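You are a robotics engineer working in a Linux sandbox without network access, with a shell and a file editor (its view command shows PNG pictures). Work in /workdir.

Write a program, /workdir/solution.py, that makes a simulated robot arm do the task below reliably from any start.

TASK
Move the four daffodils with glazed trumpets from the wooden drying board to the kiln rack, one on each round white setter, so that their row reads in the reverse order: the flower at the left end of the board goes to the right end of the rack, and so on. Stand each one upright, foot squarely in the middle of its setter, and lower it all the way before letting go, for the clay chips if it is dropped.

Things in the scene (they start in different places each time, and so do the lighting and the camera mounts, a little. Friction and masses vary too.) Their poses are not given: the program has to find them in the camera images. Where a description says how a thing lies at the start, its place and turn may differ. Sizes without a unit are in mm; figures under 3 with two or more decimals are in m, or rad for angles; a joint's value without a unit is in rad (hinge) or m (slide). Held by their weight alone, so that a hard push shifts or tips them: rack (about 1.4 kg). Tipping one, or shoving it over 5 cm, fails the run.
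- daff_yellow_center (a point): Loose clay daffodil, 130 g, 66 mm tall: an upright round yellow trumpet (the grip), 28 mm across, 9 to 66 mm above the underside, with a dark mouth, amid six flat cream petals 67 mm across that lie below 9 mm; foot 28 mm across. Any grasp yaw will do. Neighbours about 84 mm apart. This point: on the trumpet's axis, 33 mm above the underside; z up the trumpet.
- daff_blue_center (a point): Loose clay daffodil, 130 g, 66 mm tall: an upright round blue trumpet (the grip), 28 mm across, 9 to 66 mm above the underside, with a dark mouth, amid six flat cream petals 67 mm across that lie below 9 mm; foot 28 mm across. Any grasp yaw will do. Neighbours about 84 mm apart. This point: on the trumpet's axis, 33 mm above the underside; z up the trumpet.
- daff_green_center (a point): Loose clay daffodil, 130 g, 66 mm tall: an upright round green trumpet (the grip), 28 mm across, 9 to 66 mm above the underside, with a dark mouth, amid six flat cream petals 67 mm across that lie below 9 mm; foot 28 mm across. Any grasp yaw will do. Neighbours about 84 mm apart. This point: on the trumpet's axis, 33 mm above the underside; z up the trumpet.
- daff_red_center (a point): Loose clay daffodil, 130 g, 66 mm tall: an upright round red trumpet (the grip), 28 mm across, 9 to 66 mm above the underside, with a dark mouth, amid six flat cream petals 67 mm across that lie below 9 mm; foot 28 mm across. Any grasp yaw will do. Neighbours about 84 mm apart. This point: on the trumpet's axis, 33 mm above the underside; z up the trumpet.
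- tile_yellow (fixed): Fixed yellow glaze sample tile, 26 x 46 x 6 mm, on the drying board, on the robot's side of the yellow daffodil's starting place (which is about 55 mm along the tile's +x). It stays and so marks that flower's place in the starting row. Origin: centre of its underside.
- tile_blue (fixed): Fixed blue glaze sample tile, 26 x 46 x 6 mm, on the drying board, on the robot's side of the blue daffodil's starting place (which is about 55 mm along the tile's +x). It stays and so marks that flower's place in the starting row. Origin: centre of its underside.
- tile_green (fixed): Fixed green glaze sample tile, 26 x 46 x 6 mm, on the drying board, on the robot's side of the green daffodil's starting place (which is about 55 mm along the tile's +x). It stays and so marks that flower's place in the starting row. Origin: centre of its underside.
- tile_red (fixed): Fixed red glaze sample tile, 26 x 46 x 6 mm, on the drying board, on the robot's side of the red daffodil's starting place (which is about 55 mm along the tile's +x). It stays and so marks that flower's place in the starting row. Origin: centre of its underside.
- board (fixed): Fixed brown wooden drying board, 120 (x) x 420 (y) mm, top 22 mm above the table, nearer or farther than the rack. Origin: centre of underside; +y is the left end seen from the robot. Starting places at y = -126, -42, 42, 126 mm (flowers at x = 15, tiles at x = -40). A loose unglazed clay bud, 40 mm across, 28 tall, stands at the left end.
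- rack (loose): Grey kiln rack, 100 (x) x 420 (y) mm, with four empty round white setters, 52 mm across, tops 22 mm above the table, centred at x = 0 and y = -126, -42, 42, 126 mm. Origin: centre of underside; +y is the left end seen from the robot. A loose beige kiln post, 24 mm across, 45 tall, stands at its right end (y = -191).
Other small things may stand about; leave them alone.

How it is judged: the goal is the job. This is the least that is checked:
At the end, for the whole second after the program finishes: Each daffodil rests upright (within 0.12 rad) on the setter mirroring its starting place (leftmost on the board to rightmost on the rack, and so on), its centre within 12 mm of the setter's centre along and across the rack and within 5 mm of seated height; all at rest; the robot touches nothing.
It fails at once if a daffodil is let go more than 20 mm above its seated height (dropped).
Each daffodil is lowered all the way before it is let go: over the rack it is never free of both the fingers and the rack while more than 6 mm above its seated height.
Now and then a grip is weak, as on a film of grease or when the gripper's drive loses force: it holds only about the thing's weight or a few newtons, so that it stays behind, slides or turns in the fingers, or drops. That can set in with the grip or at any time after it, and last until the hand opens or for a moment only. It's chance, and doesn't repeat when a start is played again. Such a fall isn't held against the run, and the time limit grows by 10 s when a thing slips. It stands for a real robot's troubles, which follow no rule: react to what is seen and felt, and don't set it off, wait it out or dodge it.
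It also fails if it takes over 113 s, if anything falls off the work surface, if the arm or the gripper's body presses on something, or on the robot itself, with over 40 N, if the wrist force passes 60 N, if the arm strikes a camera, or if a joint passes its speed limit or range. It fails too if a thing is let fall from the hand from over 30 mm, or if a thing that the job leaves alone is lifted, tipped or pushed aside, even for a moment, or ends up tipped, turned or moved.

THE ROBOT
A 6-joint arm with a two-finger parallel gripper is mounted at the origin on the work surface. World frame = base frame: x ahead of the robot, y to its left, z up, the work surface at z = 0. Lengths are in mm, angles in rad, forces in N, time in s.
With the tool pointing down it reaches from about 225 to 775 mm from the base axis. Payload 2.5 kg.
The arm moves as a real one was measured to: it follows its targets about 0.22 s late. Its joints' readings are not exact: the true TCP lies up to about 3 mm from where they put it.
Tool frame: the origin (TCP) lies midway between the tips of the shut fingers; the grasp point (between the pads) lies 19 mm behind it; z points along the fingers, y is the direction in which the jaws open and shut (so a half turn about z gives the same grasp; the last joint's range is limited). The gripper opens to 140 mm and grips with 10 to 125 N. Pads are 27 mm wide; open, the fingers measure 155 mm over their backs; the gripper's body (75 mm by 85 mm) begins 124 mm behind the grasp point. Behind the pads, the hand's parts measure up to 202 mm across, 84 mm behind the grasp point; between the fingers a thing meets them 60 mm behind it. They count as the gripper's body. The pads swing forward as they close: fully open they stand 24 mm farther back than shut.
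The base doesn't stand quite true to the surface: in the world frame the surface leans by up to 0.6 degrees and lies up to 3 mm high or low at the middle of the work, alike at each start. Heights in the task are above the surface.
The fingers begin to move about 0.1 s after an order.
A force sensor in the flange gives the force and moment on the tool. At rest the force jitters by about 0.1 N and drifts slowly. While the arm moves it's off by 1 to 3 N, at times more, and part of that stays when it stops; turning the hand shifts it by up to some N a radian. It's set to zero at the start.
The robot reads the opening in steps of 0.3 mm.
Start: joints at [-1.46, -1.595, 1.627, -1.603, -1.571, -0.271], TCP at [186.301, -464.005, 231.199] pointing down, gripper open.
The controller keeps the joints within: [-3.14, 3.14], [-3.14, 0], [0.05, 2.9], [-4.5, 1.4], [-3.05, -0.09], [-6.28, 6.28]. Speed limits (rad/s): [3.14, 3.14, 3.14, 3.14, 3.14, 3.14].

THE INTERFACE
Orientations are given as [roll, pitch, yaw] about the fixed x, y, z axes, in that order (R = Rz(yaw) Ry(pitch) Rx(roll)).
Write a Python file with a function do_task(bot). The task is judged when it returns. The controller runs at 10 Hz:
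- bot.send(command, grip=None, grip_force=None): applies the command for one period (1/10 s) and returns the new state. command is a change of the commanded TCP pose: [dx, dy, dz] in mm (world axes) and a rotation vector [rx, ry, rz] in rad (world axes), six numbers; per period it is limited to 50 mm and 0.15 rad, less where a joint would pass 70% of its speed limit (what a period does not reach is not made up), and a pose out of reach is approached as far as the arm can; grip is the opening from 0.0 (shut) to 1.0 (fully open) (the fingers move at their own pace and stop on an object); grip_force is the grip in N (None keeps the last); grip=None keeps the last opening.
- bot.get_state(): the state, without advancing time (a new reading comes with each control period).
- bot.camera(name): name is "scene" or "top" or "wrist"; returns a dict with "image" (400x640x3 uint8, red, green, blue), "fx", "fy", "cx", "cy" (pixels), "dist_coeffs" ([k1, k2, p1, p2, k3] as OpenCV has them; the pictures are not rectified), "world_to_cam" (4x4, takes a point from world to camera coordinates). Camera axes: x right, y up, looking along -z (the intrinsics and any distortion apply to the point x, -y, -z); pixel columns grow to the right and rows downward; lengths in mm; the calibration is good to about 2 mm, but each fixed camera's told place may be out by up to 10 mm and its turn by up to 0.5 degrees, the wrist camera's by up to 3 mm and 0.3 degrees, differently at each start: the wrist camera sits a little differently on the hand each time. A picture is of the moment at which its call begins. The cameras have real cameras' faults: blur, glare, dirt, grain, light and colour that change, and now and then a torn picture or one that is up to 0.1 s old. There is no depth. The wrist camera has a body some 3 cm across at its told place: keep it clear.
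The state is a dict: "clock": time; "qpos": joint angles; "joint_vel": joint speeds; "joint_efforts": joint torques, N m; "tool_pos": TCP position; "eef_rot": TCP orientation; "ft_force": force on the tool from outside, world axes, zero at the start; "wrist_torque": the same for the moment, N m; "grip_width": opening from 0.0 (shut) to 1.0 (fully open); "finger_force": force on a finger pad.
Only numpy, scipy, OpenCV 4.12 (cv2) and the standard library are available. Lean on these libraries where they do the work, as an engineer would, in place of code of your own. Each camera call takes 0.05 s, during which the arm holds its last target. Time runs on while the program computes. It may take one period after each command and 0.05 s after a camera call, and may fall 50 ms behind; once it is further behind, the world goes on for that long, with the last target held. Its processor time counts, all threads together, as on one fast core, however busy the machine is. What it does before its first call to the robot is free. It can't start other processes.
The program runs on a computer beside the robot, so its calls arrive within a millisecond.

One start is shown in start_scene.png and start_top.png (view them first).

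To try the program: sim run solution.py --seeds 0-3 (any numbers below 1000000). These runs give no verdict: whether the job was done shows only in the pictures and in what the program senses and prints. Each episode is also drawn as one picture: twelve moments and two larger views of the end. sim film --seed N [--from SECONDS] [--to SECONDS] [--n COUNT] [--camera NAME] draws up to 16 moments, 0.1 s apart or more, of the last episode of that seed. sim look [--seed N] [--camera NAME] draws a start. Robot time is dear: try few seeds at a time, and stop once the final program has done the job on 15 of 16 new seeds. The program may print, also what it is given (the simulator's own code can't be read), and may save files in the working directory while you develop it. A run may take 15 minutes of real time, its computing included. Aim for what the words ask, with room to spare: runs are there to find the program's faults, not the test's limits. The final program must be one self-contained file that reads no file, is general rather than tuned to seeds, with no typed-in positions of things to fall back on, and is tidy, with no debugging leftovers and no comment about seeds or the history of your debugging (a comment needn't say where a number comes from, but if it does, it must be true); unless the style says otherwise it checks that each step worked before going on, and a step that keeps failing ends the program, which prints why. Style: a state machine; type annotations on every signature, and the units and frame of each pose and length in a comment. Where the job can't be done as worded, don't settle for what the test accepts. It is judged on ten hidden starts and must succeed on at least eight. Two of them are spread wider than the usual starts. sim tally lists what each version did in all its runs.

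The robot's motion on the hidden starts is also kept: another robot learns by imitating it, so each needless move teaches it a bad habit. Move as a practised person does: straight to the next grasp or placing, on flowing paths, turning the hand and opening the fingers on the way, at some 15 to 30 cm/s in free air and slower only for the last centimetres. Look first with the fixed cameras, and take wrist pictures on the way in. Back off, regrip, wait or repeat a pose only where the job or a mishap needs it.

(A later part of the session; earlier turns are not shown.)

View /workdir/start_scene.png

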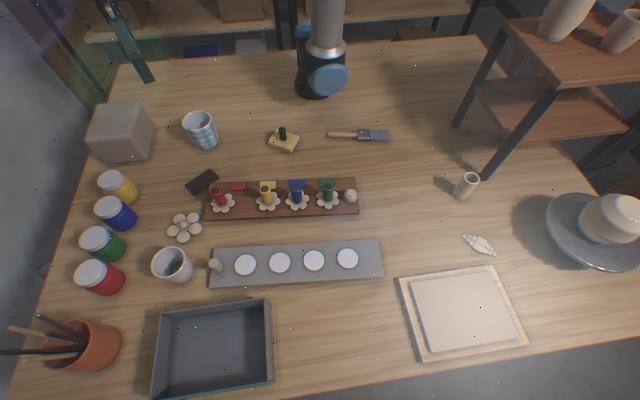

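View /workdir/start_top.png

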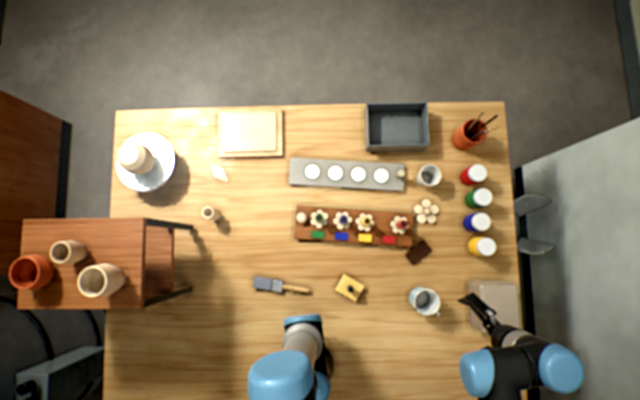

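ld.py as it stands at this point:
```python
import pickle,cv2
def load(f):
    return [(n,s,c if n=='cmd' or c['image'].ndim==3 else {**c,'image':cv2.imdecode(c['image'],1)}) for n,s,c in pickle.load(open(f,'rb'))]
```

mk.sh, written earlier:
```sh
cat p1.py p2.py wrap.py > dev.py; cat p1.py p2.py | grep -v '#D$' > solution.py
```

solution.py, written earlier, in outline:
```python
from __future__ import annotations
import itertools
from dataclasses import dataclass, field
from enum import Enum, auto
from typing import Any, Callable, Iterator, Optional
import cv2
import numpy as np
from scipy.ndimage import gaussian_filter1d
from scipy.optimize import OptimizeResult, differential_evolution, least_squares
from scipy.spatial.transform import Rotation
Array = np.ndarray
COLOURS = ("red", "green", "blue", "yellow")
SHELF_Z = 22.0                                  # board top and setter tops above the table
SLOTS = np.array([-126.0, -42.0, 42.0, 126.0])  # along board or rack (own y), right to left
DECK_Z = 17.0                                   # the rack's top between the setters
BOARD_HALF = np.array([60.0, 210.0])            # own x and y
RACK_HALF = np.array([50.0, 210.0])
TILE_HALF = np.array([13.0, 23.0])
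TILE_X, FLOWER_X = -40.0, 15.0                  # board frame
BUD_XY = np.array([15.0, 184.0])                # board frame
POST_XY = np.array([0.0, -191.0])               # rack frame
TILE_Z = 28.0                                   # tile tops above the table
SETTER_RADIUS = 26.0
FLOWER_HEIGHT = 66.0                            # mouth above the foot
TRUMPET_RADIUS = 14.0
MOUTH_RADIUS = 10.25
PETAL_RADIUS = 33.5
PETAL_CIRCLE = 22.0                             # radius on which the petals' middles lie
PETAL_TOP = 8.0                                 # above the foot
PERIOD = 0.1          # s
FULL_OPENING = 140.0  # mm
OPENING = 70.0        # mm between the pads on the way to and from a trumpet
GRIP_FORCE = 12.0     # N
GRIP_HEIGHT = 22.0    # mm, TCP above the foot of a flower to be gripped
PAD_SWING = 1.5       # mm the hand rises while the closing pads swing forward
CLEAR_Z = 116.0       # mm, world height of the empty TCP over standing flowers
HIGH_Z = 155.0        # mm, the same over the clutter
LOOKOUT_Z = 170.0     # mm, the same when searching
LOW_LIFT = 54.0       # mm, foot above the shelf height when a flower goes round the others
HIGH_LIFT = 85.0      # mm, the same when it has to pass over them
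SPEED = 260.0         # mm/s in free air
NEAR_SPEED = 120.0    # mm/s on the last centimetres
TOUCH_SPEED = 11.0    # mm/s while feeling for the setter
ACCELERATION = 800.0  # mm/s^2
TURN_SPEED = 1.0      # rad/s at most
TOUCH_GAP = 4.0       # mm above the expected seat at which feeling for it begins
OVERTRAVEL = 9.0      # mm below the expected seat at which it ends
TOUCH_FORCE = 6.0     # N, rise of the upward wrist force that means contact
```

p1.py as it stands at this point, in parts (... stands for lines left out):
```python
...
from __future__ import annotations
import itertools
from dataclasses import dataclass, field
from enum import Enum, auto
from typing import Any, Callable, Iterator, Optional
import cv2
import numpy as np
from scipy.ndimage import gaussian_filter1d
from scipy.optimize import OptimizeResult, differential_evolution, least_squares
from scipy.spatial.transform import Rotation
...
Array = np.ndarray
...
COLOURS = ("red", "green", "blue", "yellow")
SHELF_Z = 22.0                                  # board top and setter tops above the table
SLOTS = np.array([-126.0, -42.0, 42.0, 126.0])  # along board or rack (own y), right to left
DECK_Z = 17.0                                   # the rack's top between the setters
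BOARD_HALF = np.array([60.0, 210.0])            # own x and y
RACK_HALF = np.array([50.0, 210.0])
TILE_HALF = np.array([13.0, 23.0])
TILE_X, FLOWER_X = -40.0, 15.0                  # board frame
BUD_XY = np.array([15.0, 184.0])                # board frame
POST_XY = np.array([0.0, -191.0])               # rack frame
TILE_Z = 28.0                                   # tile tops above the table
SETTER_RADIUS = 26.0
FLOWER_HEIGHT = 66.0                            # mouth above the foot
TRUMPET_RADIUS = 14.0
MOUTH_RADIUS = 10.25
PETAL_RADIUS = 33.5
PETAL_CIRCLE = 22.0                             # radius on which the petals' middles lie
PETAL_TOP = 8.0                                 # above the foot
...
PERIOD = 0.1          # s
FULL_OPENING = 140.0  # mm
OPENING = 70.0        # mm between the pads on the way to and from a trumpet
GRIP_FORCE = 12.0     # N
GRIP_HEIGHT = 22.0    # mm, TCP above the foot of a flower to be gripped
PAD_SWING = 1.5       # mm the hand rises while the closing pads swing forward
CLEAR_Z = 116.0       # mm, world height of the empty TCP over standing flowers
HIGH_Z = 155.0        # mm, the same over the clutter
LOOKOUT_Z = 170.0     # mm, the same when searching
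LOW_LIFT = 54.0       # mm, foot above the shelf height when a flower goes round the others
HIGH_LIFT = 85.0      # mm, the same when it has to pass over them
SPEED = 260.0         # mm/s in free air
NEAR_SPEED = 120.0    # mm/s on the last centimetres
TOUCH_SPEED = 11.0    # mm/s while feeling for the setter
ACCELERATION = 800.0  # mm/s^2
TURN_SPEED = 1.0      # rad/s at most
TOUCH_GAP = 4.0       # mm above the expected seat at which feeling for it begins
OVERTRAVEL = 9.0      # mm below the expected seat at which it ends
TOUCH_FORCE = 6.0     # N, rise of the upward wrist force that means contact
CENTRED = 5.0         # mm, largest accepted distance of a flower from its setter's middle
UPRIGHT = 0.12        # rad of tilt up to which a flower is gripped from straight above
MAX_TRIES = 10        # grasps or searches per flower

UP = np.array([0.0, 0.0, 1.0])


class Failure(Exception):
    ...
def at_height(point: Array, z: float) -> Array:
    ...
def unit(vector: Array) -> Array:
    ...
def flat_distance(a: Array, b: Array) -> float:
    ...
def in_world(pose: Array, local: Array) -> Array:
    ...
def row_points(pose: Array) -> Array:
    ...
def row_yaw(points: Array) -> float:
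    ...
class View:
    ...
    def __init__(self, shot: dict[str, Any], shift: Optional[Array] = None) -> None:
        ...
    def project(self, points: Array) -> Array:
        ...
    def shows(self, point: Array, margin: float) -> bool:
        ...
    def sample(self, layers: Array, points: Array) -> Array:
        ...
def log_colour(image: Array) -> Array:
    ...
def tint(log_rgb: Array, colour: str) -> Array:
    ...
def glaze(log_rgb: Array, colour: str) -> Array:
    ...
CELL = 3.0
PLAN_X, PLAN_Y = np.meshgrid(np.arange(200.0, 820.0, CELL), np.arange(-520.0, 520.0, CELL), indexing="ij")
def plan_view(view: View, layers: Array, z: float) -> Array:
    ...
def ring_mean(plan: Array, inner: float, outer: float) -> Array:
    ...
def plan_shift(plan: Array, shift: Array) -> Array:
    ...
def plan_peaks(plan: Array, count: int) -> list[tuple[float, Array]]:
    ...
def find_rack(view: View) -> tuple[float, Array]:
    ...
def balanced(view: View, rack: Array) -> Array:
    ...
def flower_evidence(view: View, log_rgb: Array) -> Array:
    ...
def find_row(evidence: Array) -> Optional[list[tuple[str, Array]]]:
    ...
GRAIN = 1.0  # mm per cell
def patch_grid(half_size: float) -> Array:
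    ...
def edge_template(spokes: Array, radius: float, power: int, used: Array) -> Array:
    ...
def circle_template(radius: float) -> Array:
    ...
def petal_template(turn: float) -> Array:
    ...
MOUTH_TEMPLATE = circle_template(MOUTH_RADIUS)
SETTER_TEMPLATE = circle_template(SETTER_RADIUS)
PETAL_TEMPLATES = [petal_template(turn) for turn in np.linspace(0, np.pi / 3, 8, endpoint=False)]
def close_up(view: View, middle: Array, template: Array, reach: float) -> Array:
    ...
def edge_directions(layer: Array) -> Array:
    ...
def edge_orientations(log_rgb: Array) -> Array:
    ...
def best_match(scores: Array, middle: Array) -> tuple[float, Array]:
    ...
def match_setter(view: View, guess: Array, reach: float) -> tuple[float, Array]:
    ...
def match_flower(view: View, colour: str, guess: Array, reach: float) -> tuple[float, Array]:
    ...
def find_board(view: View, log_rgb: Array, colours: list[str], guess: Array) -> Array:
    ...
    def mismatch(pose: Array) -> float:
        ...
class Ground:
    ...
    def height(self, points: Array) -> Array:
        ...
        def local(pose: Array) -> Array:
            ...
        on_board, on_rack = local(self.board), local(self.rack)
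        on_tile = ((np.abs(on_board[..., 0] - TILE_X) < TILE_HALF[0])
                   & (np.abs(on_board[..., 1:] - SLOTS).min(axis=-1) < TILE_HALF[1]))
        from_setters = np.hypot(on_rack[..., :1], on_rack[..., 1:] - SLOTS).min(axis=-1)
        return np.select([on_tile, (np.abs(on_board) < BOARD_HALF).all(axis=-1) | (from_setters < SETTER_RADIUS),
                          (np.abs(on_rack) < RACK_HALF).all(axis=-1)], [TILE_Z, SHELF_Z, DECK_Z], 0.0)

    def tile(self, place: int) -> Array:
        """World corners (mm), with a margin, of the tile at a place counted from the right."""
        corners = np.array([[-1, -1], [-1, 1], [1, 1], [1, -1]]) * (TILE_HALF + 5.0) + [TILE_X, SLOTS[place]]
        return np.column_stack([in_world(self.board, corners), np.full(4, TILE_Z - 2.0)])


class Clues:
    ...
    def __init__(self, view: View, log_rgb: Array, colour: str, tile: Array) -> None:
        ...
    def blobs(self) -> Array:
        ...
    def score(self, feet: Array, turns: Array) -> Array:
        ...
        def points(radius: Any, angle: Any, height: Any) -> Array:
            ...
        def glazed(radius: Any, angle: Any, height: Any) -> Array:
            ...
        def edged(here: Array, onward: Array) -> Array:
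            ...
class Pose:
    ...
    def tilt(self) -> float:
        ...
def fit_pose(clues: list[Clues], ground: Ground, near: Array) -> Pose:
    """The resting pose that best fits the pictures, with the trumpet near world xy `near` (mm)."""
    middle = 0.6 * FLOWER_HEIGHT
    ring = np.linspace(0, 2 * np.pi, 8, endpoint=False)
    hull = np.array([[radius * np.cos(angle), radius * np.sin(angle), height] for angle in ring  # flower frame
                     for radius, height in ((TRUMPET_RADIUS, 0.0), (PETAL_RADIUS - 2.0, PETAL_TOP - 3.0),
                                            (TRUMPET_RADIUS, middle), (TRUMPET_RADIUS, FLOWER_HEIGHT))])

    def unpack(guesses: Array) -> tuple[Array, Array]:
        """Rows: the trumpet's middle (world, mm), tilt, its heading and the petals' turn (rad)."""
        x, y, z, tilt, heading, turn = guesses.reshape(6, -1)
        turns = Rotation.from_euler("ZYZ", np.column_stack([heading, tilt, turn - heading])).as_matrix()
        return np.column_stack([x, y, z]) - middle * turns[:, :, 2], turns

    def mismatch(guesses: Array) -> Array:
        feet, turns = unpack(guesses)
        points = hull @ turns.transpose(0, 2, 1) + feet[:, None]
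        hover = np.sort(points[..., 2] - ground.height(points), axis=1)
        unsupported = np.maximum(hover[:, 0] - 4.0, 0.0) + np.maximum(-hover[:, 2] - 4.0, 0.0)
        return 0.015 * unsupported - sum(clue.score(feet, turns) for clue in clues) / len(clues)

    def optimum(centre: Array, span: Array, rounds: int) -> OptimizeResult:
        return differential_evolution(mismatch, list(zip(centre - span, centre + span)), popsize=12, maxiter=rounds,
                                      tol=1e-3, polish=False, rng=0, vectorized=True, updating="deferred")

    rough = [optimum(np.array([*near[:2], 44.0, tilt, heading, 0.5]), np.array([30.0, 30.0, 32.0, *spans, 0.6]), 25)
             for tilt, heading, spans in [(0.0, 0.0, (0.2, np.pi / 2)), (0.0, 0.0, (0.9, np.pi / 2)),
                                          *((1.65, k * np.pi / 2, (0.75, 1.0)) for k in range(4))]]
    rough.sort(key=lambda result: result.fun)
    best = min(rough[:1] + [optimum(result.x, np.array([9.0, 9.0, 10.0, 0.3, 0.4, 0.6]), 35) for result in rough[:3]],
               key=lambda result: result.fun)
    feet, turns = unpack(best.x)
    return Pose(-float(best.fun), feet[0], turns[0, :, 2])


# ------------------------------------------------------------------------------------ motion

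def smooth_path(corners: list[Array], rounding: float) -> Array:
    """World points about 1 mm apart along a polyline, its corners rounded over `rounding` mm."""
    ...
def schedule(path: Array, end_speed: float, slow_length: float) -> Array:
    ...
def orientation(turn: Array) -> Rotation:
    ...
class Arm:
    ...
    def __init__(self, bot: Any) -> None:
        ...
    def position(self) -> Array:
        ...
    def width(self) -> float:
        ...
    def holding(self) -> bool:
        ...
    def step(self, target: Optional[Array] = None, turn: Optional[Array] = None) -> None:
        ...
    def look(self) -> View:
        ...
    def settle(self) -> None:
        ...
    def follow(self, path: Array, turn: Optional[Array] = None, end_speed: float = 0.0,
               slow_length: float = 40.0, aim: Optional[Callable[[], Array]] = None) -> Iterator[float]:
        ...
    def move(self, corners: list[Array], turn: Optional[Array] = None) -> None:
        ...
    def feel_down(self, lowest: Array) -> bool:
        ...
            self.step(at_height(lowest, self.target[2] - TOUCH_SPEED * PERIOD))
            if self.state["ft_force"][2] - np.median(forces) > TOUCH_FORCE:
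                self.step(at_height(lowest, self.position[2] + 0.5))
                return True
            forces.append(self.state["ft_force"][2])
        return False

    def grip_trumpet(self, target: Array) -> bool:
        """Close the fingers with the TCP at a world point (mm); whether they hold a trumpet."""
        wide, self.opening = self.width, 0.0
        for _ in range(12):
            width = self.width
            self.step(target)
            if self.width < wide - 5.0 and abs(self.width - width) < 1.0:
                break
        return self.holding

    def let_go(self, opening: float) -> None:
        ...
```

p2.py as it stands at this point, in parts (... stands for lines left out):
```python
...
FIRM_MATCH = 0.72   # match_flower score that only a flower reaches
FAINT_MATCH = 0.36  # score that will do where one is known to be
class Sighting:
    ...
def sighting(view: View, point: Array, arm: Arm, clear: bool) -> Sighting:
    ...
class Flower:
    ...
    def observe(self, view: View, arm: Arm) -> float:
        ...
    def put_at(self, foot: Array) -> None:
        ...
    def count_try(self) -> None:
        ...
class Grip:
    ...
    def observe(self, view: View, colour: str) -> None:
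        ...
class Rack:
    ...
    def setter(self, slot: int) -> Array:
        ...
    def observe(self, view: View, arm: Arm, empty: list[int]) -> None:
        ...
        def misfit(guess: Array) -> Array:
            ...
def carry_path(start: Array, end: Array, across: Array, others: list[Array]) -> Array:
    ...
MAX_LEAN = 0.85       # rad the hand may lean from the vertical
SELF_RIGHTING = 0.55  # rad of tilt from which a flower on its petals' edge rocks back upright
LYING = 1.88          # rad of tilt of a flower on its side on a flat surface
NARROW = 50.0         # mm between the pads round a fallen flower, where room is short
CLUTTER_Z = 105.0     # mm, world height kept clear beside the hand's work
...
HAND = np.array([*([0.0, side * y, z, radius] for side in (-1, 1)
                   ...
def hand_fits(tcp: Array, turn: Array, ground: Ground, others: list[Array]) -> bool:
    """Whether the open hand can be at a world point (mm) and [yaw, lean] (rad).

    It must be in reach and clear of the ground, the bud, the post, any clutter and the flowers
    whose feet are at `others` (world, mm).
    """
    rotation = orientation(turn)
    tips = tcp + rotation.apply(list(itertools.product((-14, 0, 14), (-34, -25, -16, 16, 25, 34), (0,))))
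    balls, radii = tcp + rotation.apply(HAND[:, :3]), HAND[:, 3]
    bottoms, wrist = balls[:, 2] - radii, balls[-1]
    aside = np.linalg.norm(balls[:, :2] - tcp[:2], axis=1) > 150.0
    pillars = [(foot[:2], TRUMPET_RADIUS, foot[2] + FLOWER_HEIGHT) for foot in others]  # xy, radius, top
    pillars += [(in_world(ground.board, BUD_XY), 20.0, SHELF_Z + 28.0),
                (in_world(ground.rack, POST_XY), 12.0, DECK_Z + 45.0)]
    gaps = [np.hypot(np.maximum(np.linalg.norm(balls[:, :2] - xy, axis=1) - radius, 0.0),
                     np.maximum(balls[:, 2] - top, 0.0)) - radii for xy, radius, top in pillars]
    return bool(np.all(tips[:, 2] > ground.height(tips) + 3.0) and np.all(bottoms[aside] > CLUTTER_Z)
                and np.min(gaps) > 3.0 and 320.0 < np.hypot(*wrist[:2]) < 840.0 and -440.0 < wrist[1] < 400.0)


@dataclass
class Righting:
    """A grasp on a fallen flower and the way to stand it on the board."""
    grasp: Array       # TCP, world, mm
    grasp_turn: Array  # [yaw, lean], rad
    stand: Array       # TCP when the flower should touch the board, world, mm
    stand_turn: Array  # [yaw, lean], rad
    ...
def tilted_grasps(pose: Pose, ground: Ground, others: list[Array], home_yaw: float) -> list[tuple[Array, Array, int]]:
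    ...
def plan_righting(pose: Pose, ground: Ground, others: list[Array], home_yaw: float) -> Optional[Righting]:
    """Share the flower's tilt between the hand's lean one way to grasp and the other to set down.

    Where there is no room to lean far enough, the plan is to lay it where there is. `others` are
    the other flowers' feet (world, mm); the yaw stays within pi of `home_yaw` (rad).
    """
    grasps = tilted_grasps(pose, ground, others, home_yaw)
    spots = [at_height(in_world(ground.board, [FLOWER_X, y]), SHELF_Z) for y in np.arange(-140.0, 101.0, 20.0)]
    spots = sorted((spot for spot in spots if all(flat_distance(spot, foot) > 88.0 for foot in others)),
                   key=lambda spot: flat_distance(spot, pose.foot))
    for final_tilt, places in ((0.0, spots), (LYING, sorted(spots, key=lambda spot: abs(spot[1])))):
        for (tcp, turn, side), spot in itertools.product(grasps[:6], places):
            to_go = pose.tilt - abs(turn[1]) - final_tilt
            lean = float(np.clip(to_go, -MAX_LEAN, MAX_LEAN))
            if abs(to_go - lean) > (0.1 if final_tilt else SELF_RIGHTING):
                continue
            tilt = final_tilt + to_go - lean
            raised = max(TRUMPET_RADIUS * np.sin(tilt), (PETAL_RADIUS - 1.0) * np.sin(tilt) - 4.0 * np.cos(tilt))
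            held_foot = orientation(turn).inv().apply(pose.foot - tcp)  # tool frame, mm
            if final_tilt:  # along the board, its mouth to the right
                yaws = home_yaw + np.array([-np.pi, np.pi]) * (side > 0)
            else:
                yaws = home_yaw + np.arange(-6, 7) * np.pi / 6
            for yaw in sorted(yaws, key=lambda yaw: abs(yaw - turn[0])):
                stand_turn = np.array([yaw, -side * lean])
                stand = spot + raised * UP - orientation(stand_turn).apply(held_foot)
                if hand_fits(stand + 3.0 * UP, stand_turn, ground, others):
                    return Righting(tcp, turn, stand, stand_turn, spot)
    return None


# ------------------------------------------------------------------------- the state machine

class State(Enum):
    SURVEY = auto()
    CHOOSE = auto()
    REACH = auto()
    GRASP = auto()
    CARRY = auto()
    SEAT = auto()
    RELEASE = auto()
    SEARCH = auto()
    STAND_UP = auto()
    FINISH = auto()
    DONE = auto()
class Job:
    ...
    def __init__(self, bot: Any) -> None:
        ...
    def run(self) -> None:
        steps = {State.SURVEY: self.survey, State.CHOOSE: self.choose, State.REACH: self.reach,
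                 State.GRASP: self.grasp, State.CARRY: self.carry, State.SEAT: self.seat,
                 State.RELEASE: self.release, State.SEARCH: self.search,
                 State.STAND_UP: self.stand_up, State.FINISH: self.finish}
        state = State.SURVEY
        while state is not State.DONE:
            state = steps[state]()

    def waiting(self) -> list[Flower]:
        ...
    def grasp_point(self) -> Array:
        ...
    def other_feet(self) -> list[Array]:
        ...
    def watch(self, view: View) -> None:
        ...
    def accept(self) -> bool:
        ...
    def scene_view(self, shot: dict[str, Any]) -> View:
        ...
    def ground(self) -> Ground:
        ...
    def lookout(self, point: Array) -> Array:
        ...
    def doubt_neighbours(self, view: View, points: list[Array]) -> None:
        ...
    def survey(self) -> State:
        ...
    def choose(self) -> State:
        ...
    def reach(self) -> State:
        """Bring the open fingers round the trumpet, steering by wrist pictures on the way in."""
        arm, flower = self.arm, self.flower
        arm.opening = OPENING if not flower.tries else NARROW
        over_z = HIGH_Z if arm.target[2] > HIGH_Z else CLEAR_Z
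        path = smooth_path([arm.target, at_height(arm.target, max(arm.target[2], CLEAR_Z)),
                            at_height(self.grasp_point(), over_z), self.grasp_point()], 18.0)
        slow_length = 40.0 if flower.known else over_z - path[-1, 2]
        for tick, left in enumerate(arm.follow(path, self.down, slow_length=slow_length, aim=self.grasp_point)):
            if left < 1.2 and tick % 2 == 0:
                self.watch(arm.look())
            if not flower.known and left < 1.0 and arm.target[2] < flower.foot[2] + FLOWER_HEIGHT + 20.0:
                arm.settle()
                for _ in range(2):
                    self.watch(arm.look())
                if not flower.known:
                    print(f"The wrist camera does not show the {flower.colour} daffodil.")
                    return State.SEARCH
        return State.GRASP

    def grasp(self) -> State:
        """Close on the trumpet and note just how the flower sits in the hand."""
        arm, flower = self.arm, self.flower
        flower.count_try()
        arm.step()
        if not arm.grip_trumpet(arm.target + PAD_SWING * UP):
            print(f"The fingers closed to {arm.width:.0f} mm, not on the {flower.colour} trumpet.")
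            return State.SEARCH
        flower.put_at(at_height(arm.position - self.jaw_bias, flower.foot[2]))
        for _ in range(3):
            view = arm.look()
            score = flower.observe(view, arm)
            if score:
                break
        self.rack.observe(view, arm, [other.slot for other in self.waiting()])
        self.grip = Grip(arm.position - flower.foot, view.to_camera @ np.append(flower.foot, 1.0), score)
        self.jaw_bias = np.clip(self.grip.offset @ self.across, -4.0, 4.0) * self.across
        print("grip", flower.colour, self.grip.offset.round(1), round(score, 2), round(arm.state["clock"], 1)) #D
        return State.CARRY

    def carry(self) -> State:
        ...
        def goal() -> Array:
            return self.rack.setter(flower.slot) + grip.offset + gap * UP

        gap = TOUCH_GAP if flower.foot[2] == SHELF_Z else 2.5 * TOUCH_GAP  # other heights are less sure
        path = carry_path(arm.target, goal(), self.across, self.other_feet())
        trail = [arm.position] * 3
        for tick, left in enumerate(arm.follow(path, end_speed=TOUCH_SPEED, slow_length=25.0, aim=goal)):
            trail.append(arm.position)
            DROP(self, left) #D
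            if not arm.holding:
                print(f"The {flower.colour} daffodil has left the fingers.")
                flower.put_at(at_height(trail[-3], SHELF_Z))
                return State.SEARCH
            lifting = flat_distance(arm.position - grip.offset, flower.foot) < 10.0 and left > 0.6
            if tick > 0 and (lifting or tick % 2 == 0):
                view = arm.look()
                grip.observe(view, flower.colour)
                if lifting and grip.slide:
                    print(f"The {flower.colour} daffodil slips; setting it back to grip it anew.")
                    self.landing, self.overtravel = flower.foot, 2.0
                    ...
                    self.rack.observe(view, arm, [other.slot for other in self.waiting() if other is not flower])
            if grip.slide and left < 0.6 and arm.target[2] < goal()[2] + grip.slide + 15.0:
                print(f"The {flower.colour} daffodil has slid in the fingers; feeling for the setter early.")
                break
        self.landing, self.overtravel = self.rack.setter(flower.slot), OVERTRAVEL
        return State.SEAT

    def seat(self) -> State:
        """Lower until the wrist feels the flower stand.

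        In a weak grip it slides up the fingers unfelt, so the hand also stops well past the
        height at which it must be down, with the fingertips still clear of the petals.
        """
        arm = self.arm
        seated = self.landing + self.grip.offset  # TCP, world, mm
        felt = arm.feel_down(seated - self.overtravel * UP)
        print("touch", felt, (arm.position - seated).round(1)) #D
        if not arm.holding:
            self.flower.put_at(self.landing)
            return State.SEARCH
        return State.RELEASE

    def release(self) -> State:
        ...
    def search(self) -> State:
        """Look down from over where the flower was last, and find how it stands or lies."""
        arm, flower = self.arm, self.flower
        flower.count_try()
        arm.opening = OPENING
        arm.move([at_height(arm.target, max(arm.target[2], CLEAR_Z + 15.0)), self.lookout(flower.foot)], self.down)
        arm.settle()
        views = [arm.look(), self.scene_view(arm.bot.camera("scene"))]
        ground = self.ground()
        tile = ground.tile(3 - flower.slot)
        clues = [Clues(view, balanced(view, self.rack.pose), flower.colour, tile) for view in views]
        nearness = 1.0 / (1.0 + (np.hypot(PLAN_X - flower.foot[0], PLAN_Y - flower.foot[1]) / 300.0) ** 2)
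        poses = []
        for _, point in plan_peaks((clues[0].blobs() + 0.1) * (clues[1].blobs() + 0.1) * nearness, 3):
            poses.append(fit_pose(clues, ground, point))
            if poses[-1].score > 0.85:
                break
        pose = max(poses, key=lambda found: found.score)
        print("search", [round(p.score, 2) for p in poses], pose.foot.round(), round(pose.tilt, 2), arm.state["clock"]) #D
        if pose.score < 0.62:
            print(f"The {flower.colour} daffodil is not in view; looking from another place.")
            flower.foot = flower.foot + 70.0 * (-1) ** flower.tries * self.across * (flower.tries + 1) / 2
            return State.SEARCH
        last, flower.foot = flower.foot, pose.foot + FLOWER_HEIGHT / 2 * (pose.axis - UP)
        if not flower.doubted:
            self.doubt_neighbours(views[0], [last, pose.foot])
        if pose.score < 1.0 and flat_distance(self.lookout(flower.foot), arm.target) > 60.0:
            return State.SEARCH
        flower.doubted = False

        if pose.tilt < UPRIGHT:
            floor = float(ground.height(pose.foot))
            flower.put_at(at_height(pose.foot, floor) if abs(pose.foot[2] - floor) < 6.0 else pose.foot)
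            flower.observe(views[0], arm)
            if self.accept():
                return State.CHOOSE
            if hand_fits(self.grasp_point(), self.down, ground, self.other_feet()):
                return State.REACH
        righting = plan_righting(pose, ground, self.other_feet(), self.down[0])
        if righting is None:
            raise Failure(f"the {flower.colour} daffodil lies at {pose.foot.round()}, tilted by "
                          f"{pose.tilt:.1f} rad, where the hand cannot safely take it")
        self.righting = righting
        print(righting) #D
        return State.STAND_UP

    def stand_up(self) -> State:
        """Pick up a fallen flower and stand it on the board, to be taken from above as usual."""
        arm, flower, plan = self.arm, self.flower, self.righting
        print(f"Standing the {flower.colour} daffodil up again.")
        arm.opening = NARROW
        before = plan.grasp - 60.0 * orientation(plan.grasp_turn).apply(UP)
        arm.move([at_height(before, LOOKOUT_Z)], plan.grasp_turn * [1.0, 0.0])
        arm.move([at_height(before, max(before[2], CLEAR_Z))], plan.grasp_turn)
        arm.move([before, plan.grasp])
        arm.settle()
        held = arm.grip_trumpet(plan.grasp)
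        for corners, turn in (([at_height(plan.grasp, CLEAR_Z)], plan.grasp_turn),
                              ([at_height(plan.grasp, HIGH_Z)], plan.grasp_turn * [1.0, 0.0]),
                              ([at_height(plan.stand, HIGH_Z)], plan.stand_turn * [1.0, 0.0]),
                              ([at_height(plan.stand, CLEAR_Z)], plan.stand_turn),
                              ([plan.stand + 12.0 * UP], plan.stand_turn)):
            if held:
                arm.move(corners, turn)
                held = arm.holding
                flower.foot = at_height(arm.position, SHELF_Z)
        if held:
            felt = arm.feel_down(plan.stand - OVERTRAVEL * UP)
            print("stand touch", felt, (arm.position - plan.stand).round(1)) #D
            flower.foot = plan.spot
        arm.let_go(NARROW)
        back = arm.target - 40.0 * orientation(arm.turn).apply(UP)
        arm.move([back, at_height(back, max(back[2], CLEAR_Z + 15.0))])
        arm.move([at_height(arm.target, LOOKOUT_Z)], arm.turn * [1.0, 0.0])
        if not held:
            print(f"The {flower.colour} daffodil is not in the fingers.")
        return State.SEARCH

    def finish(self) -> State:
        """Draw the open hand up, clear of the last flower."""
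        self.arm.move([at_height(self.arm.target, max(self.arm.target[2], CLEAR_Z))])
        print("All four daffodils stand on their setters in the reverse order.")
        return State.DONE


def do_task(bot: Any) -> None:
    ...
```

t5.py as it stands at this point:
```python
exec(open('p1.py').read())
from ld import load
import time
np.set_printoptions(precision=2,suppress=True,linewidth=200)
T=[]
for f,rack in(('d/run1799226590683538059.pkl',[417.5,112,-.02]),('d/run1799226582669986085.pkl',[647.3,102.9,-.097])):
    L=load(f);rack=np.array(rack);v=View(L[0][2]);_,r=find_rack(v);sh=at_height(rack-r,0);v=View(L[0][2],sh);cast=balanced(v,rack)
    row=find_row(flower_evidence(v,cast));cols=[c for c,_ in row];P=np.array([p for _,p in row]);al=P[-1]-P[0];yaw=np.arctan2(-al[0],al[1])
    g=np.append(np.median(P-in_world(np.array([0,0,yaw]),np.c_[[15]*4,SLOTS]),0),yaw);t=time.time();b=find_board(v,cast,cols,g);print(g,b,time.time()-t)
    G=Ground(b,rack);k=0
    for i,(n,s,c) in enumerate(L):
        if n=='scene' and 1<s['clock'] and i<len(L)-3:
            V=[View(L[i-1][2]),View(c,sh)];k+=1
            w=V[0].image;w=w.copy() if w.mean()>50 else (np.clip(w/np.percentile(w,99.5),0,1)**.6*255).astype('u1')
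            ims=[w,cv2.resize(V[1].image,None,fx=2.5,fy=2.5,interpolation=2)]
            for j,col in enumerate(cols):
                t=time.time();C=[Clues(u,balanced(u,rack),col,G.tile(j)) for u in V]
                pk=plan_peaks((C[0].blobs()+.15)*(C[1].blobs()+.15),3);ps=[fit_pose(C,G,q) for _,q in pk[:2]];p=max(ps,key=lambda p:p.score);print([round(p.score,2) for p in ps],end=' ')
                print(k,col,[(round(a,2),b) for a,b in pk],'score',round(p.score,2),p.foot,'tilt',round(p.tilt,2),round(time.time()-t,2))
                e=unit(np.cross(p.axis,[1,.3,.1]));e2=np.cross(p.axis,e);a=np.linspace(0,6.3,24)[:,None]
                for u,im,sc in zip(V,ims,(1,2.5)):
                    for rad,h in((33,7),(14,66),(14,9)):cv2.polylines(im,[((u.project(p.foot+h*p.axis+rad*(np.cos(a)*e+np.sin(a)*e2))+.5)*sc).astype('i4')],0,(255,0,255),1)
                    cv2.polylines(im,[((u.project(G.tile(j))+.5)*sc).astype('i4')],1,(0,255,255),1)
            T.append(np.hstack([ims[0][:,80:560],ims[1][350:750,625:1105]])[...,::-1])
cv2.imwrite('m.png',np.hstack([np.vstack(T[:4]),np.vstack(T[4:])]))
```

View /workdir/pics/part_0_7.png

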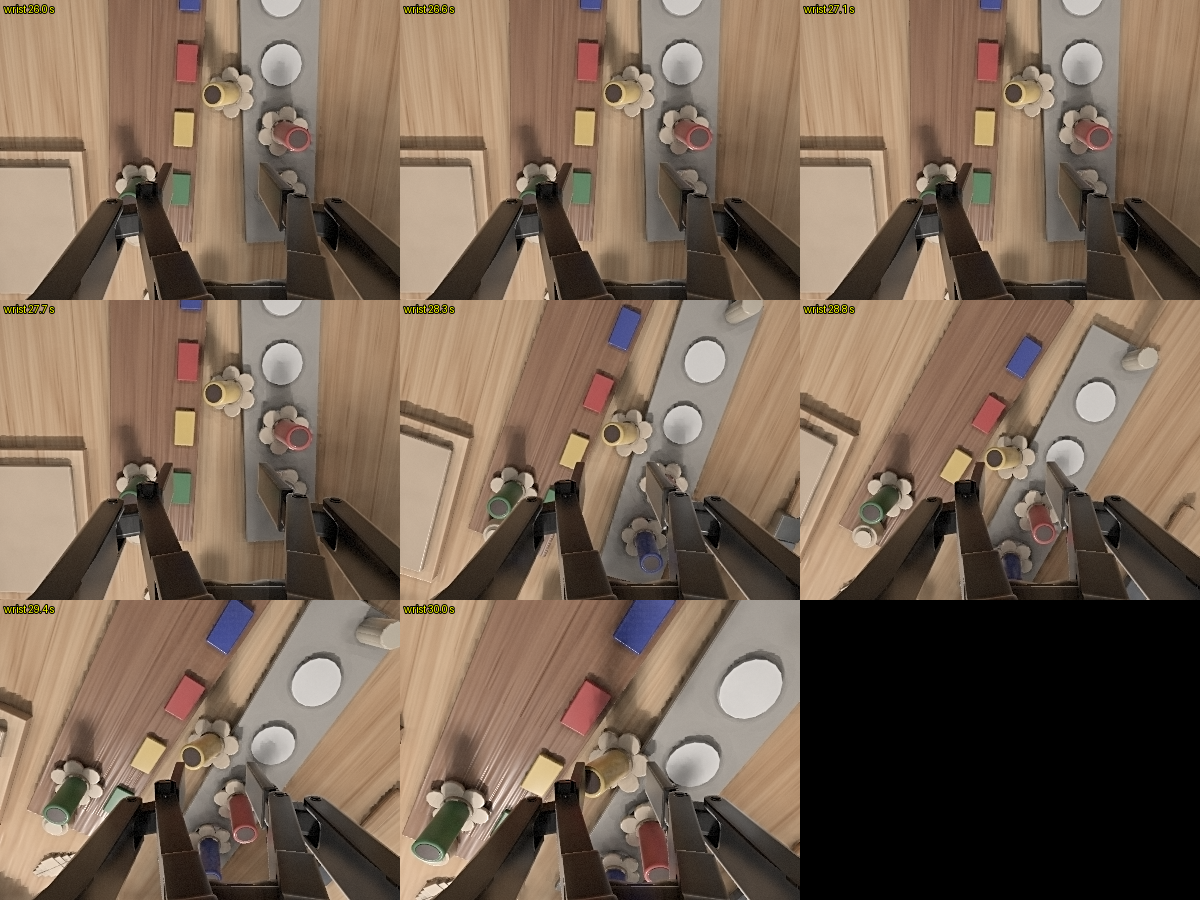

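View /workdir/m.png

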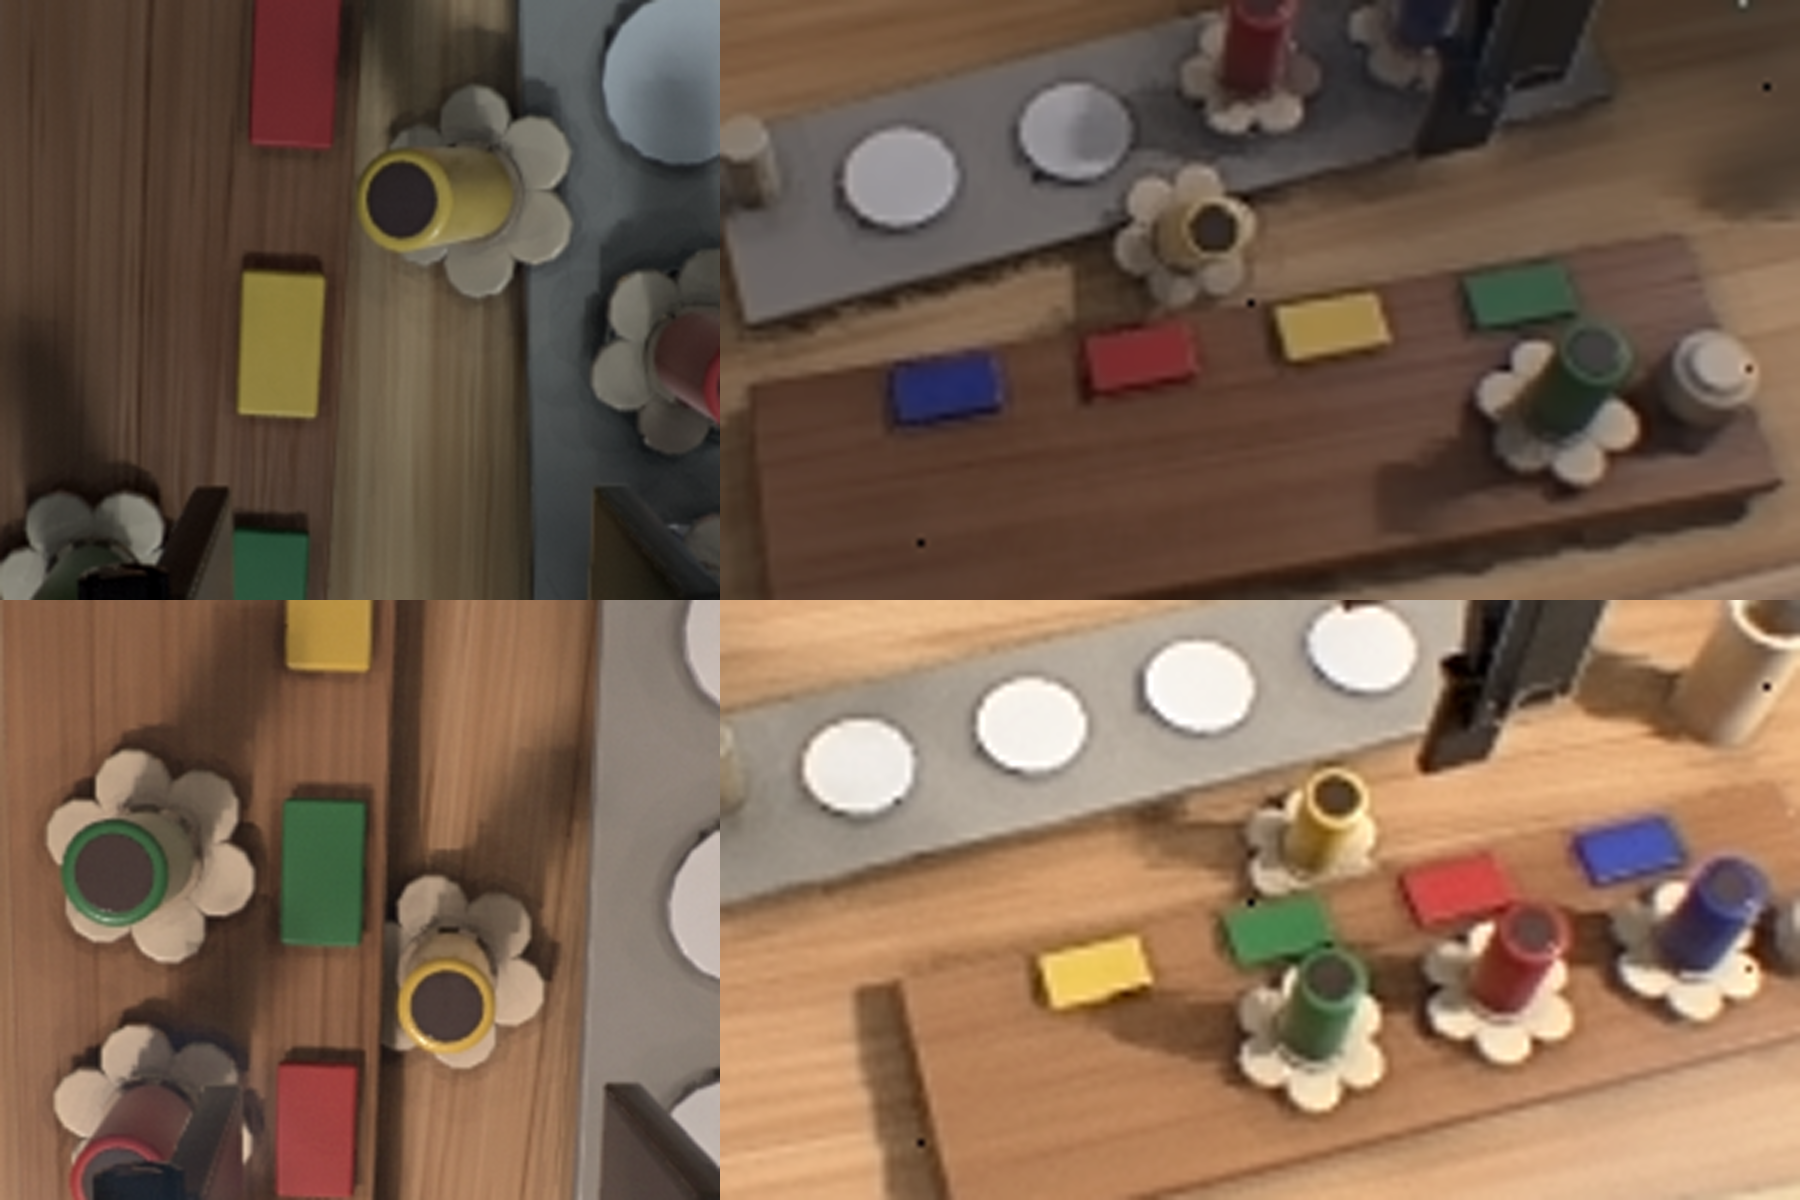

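```bash
cd /workdir; python3 - <<'E'
s=open('p1.py').read()
def rep(a,b,n=1):
    global s
    assert s.count(a)>=1,a
    s=s.replace(a,b)
rep('''        """Rows: the trumpet's middle (world, mm), tilt, its heading and the petals' turn (rad)."""
        x, y, z, tilt, heading, turn = guesses.reshape(6, -1)
        turns = Rotation.from_euler("ZYZ", np.column_stack([heading, tilt, turn - heading])).as_matrix()
''','''        """Rows: the trumpet's middle (world, mm), the tilt to +x and +y and the petals' turn (rad)."""
        x, y, z, to_x, to_y, turn = guesses.reshape(6, -1)
        turns = (Rotation.from_rotvec(np.column_stack([-to_y, to_x, 0 * x]))
                 * Rotation.from_rotvec(np.outer(turn, UP))).as_matrix()
''')
a=s.index("    def optimum(");b=s.index("    feet, turns = unpack(best.x)")
s=s[:a]+'''    def optimum(centre: Array, span: Array, rounds: int) -> OptimizeResult:
        return differential_evolution(mismatch, list(zip(centre - span, centre + span)), x0=centre, popsize=14,
                                      maxiter=rounds, mutation=(0.4, 0.8), recombination=0.9, tol=1e-3,
                                      polish=False, rng=0, vectorized=True, updating="deferred")

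    tilts = [(0.0, 0.0, 0.15), (0.0, 0.0, 0.7), (1.6, 0.0, 1.0), (-1.6, 0.0, 1.0), (0.0, 1.6, 1.0), (0.0, -1.6, 1.0)]
    results = [optimum(np.array([*near[:2], 44.0, to_x, to_y, 0.5]), np.array([28.0, 28.0, 32.0, span, span, 0.6]), 25)
               for to_x, to_y, span in tilts]
    for count, scale in ((3, 1.0), (1, 1.0), (1, 0.4)):
        results = [optimum(result.x, scale * np.array([10.0, 10.0, 14.0, 0.4, 0.4, 0.6]), 30)
                   for result in sorted(results, key=lambda result: result.fun)[:count]]
    best = results[0]
'''+s[b:]
rep("TURN_SPEED = 1.0 ","TURN_SPEED = 1.35")
rep('''    def grip_trumpet(''','''    def probe(self, goal: Array) -> bool:
        """Creep straight to a world point (mm); stops and says False if something resists."""
        self.settle()
        free = np.array(self.state["ft_force"])
        while np.linalg.norm(goal - self.target) > 0.01:
            way = goal - self.target
            self.step(self.target + unit(way) * min(np.linalg.norm(way), PROBE_SPEED * PERIOD))
            if np.linalg.norm(self.state["ft_force"] - free) > PROBE_FORCE:
                self.step(self.position - unit(way))
                return False
        return True

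    def grip_trumpet(''')
rep("CENTRED = 5.0 ","PROBE_SPEED = 15.0    # mm/s close to a fallen flower\nPROBE_FORCE = 9.0     # N, change of the wrist force that stops the hand there\nCENTRED = 5.0 ")
rep('''    def tile(self''','''    def way_out(self, foot: Array, axis: Array) -> Array:
        """World shift (mm) in the petals' plane that draws them from under the board or the rack.

        Both stand on battens and overhang. `foot` (world, mm) and `axis` give the flower's pose.
        """
        first = unit(np.cross(axis, [0.0, 1.0, 0.01]))
        angles = np.linspace(0, 2 * np.pi, 24, endpoint=False)[:, None]
        spokes = np.cos(angles) * first + np.sin(angles) * np.cross(axis, first)
        rim = foot + PETAL_TOP * axis + (PETAL_RADIUS + 2.0) * spokes
        if axis[2] > 0.8:
            for distance in np.arange(0.0, 25.0, 2.0):
                shifted = rim + distance * spokes[:, None]
                free = np.flatnonzero((self.height(shifted) < shifted[..., 2] + 5.0).all(axis=1))
                if len(free):
                    return distance * unit(spokes[free].sum(axis=0))
        return np.zeros(3)

    def tile(self''')
open('p1.py','w').write(s)

s=open('p2.py').read()
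rep('''                if lifting and grip.slide:
                    print(f"The {flower.colour} daffodil slips; setting it back to grip it anew.")
                    self.landing, self.overtravel = flower.foot, 2.0
                    arm.step(at_height(self.landing + grip.offset, arm.position[2]))
                    arm.step()
                    arm.settle()
                    return State.SEAT
''','''                if lifting and grip.slide:
                    return State.SET_BACK
''')
rep('''    def seat(self)''','''    def set_back(self) -> State:
        """The flower slips as it is lifted: stop, and let go once it stands where it stood."""
        arm, flower = self.arm, self.flower
        print(f"The {flower.colour} daffodil slips; setting it back to grip it anew.")
        self.landing, self.overtravel = flower.foot, 2.0
        gripped = flower.foot + self.grip.offset  # TCP, world, mm
        arm.step(at_height(gripped, arm.position[2]))  # counters the lag, so that the hand stops short
        arm.step(at_height(gripped, arm.position[2]))
        arm.settle()
        score, foot = match_flower(arm.look(), flower.colour, flower.foot, 4.0)
        print("set back", round(score, 2), (foot - flower.foot).round(1), (arm.position - gripped).round(1)) #D
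        stayed = score > 0.7 * self.grip.score and flat_distance(foot, flower.foot) < 1.0
        return State.RELEASE if stayed else State.SEAT

    def seat(self)''')
rep("    SEAT = auto()\n","    SET_BACK = auto()\n    SEAT = auto()\n")
a=s.index("        steps = {");b=s.index("        state = State.SURVEY")
s=s[:a]+'''        steps = {State.SURVEY: self.survey, State.CHOOSE: self.choose, State.REACH: self.reach,
                 State.GRASP: self.grasp, State.CARRY: self.carry, State.SET_BACK: self.set_back,
                 State.SEAT: self.seat, State.RELEASE: self.release, State.SEARCH: self.search,
                 State.STAND_UP: self.stand_up, State.FINISH: self.finish}
'''+s[b:]
a=s.index("            if not flower.known and left < 1.0");b=s.index("    def grasp(self)")
s=s[:a]+'''            if not flower.sightings and left < 1.0 and arm.target[2] < flower.foot[2] + FLOWER_HEIGHT + 20.0:
                arm.settle()
                for _ in range(2):
                    self.watch(arm.look())
                if not flower.sightings:
                    print(f"The wrist camera does not show the {flower.colour} daffodil.")
                    return State.GRASP if flower.known and arm.probe(self.grasp_point()) else State.SEARCH
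        return State.GRASP

'''+s[b:]
rep("slow_length = 40.0 if flower.known","slow_length = 40.0 if flower.sightings")
rep("            if hand_fits(self.grasp_point(), self.down, ground, self.other_feet()):","            if (hand_fits(self.grasp_point(), self.down, ground, self.other_feet())\n                    and not ground.way_out(flower.foot, UP).any()):")
rep("    grasp_turn: Array  # [yaw, lean], rad\n","    grasp_turn: Array  # [yaw, lean], rad\n    drag: Array        # shift that frees the petals, world, mm\n")
rep("Righting(tcp, turn, stand,","Righting(tcp, turn, ground.way_out(pose.foot, pose.axis), stand,")
a=s.index("        arm.opening = NARROW\n        before");b=s.index("    def finish")
s=s[:a]+'''        arm.opening = NARROW
        before = plan.grasp - 45.0 * orientation(plan.grasp_turn).apply(UP)
        arm.move([at_height(before, HIGH_Z)], plan.grasp_turn * [1.0, 0.0])
        arm.move([before], plan.grasp_turn)
        freed = plan.grasp + plan.drag + UP
        held = (arm.probe(plan.grasp) and arm.grip_trumpet(plan.grasp + UP)
                and arm.probe(freed) and arm.probe(freed + 15.0 * UP))
        print("held", held, arm.position.round(), arm.state["ft_force"].round(), arm.width) #D
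        for point, turn in ((at_height(freed, 0.8 * CLEAR_Z), plan.grasp_turn),
                            (at_height(freed, HIGH_Z), plan.grasp_turn * [1.0, 0.0]),
                            (at_height(plan.stand, HIGH_Z), plan.stand_turn * [1.0, 0.0]),
                            (at_height(plan.stand, CLEAR_Z), plan.stand_turn),
                            (plan.stand + 15.0 * UP, plan.stand_turn)):
            if held:
                arm.move([point], turn)
                held = arm.holding
                flower.foot = at_height(arm.position, SHELF_Z)
        if held:
            arm.settle()
            arm.feel_down(plan.stand - OVERTRAVEL * UP)
            print("stand touch", (arm.position - plan.stand).round(1), arm.state["clock"]) #D
            flower.foot = plan.spot
        else:
            print(f"The {flower.colour} daffodil did not come along.")
            arm.feel_down(at_height(arm.target, plan.grasp[2]))
        arm.let_go(NARROW)
        back = arm.target - 45.0 * orientation(arm.turn).apply(UP)
        arm.move([back, at_height(back, max(back[2], CLEAR_Z))])
        arm.move([at_height(arm.target, LOOKOUT_Z)], arm.turn * [1.0, 0.0])
        return State.SEARCH

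'''+s[b:]
open('p2.py','w').write(s)
E
sh mk.sh
cat > t7.py <<'E'
from solution import *
from ld import load
import time,sys
np.set_printoptions(precision=2,suppress=True,linewidth=200)
for f,cols in(('d/run1799227099054997708.pkl','red blue yellow'),('d/run1799227092623077636.pkl','yellow'),('d/run1799227171022460224.pkl','yellow yellow blue blue red'),('d/run1799226590683538059.pkl','blue yellow red green'),('d/run1799226582669986085.pkl','green yellow red blue')):
    L=load(f)
    class B:
        def get_state(s):return L[0][1]
        def camera(s,n):return L[n=='top'][2]
    j=Job(B());j.survey()
    for n,s,c in L[:45]:
        if n=='wrist':j.arm.state=s;j.rack.observe(View(c),j.arm,[0,1,2,3])
    G=j.ground();cols=cols.split()
    for i,(n,s,c) in enumerate(L):
        if n=='scene' and s['clock']>1 and cols:
            col=cols.pop(0);fl=[q for q in j.flowers if q.colour==col][0]
            V=[View(L[i-1][2]),j.scene_view(c)];C=[Clues(u,balanced(u,j.rack.pose),col,G.tile(3-fl.slot)) for u in V]
            pk=plan_peaks((C[0].blobs()+.1)*(C[1].blobs()+.1),1)
            for d in([0,0],[5,-4],[-5,6]):
                t=time.time();p=fit_pose(C,G,pk[0][1]+d);print(col,round(p.score,2),p.foot,p.axis,G.way_out(p.foot,p.axis),round(time.time()-t,1))
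E
python3 t7.py
```

```text
red 1.33 [496.36  62.34  21.88] [0.01 0.   1.  ] [ 0.  0. -0.] 1.4
red 1.33 [496.37  62.37  22.14] [0.01 0.   1.  ] [ 0. -0. -0.] 1.3
red 1.33 [496.49  62.32  22.4 ] [0.01 0.   1.  ] [ 0. -0. -0.] 1.4
blue 1.41 [472.62 153.95  23.28] [0.01 0.02 1.  ] [ 0. -0. -0.] 1.4
blue 1.41 [472.64 153.94  23.44] [0.01 0.02 1.  ] [ 0. -0.  0.] 1.4
blue 1.41 [472.65 153.99  23.54] [0.01 0.02 1.  ] [ 0. -0.  0.] 1.4
yellow 1.33 [543.02  21.28  12.16] [0.43 0.01 0.9 ] [ 0. -0. -0.] 1.9
yellow 1.34 [543.09  21.34  12.03] [0.43 0.01 0.9 ] [ 0. -0. -0.] 2.3
yellow 1.33 [543.05  21.37  12.08] [0.43 0.01 0.9 ] [ 0. -0. -0.] 2.3
yellow 0.93 [553.98 103.46   6.46] [0.09 0.01 1.  ] [-13.83  -1.84   1.21] 2.2
yellow 0.93 [554.03 103.42   7.09] [0.08 0.01 1.  ] [-13.83  -1.84   1.2 ] 1.4
yellow 0.93 [554.06 103.47   6.48] [0.08 0.01 1.  ] [-13.83  -1.84   1.18] 1.4
yellow 1.15 [577.56 106.17  36.89] [ 0.97 -0.24 -0.1 ] [0. 0. 0.] 2.1
yellow 1.15 [577.65 106.26  36.47] [ 0.97 -0.24 -0.1 ] [0. 0. 0.] 1.4
yellow 1.15 [577.61 106.21  36.43] [ 0.97 -0.24 -0.1 ] [0. 0. 0.] 1.3
yellow 1.62 [489.22  35.89  18.11] [-0.01  0.    1.  ] [0. 0. 0.] 1.4
yellow 1.62 [489.19  35.88  18.3 ] [-0.01  0.01  1.  ] [ 0. -0.  0.] 1.4
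yellow 1.62 [489.16  35.92  18.14] [-0.01  0.    1.  ] [0. 0. 0.] 1.3
blue 1.38 [587.27 146.75  31.19] [-0.93 -0.11 -0.34] [0. 0. 0.] 1.5
blue 1.38 [587.27 146.73  31.18] [-0.93 -0.11 -0.34] [0. 0. 0.] 1.6
blue 1.38 [587.26 146.64  31.04] [-0.93 -0.11 -0.34] [0. 0. 0.] 2.2
blue 1.43 [485.08 118.34  18.43] [0.   0.01 1.  ] [0. 0. 0.] 1.4
blue 1.43 [485.05 118.29  18.75] [0.   0.01 1.  ] [ 0. -0. -0.] 1.4
blue 1.43 [485.06 118.31  18.64] [0.   0.01 1.  ] [0. 0. 0.] 1.4
red 1.54 [510.19 210.88  19.33] [0.01 0.   1.  ] [ 0. -0. -0.] 1.4
red 1.54 [510.16 210.75  19.45] [0. 0. 1.] [ 0.  0. -0.] 1.5
red 1.54 [510.22 210.73  19.06] [0. 0. 1.] [0. 0. 0.] 1.6
blue 1.33 [509.11 -25.19  33.99] [-1.    0.01 -0.06] [0. 0. 0.] 3.1
blue 1.33 [509.28 -25.08  34.27] [-1.    0.01 -0.06] [0. 0. 0.] 2.7
blue 1.21 [501.39 -22.98  16.04] [-0.96 -0.02  0.27] [0. 0. 0.] 2.9
yellow 0.78 [505.53  94.78  15.47] [ 0.15 -0.    0.99] [-15.69  -2.11   2.32] 3.0
yellow 0.91 [503.71  96.14   1.95] [0.16 0.03 0.99] [-21.51  -2.91   3.58] 1.9
yellow 0.8 [501.11  98.62   5.39] [ 0.21 -0.02  0.98] [-19.56  -0.04   4.19] 1.5
red 1.13 [491.49  27.71  46.79] [ 0.94  0.31 -0.15] [0. 0. 0.] 1.7
red 1.12 [491.5   27.73  46.71] [ 0.94  0.31 -0.15] [0. 0. 0.] 1.3
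red 1.26 [494.45  28.23  30.42] [0.91 0.32 0.26] [0. 0. 0.] 1.7
green 1.29 [459.53 103.86  21.02] [0.01 0.02 1.  ] [ 0. -0. -0.] 1.4
green 1.29 [459.34 103.77  20.82] [0.02 0.03 1.  ] [ 0.  0. -0.] 1.3
green 1.29 [459.35 103.89  21.04] [0.02 0.02 1.  ] [ 0.  0. -0.] 1.3
green 1.41 [558.56  47.33   3.69] [-0.01 -0.01  1.  ] [0. 0. 0.] 2.0
green 1.41 [558.63  47.26   3.78] [-0.01 -0.    1.  ] [ 5.69 21.25  0.13] 1.4
green 1.41 [558.56  47.31   3.61] [-0.01 -0.01  1.  ] [0. 0. 0.] 1.4
yellow 1.33 [610.55 101.04  50.59] [-0.8  -0.21 -0.56] [0. 0. 0.] 1.5
yellow 1.34 [610.57 101.09  50.68] [-0.8  -0.21 -0.56] [0. 0. 0.] 1.4
yellow 1.34 [610.5  101.07  50.5 ] [-0.8  -0.21 -0.56] [0. 0. 0.] 1.4
red 0.73 [ 563.14 -111.04   57.32] [ 0.86 -0.11 -0.51] [0. 0. 0.] 1.6
red 0.74 [ 563.18 -111.14   57.43] [ 0.86 -0.11 -0.51] [0. 0. 0.] 1.7
red 0.73 [ 557.4  -110.93   43.43] [ 0.88 -0.13 -0.47] [0. 0. 0.] 1.7
blue 1.37 [608.73  36.24  20.11] [-0.06 -0.05  1.  ] [0. 0. 0.] 1.6
blue 1.36 [608.69  36.16  19.15] [-0.06 -0.05  1.  ] [ 0. -0.  0.] 1.3
blue 1.37 [608.62  36.19  19.81] [-0.06 -0.05  1.  ] [ 0. -0.  0.] 1.6
```

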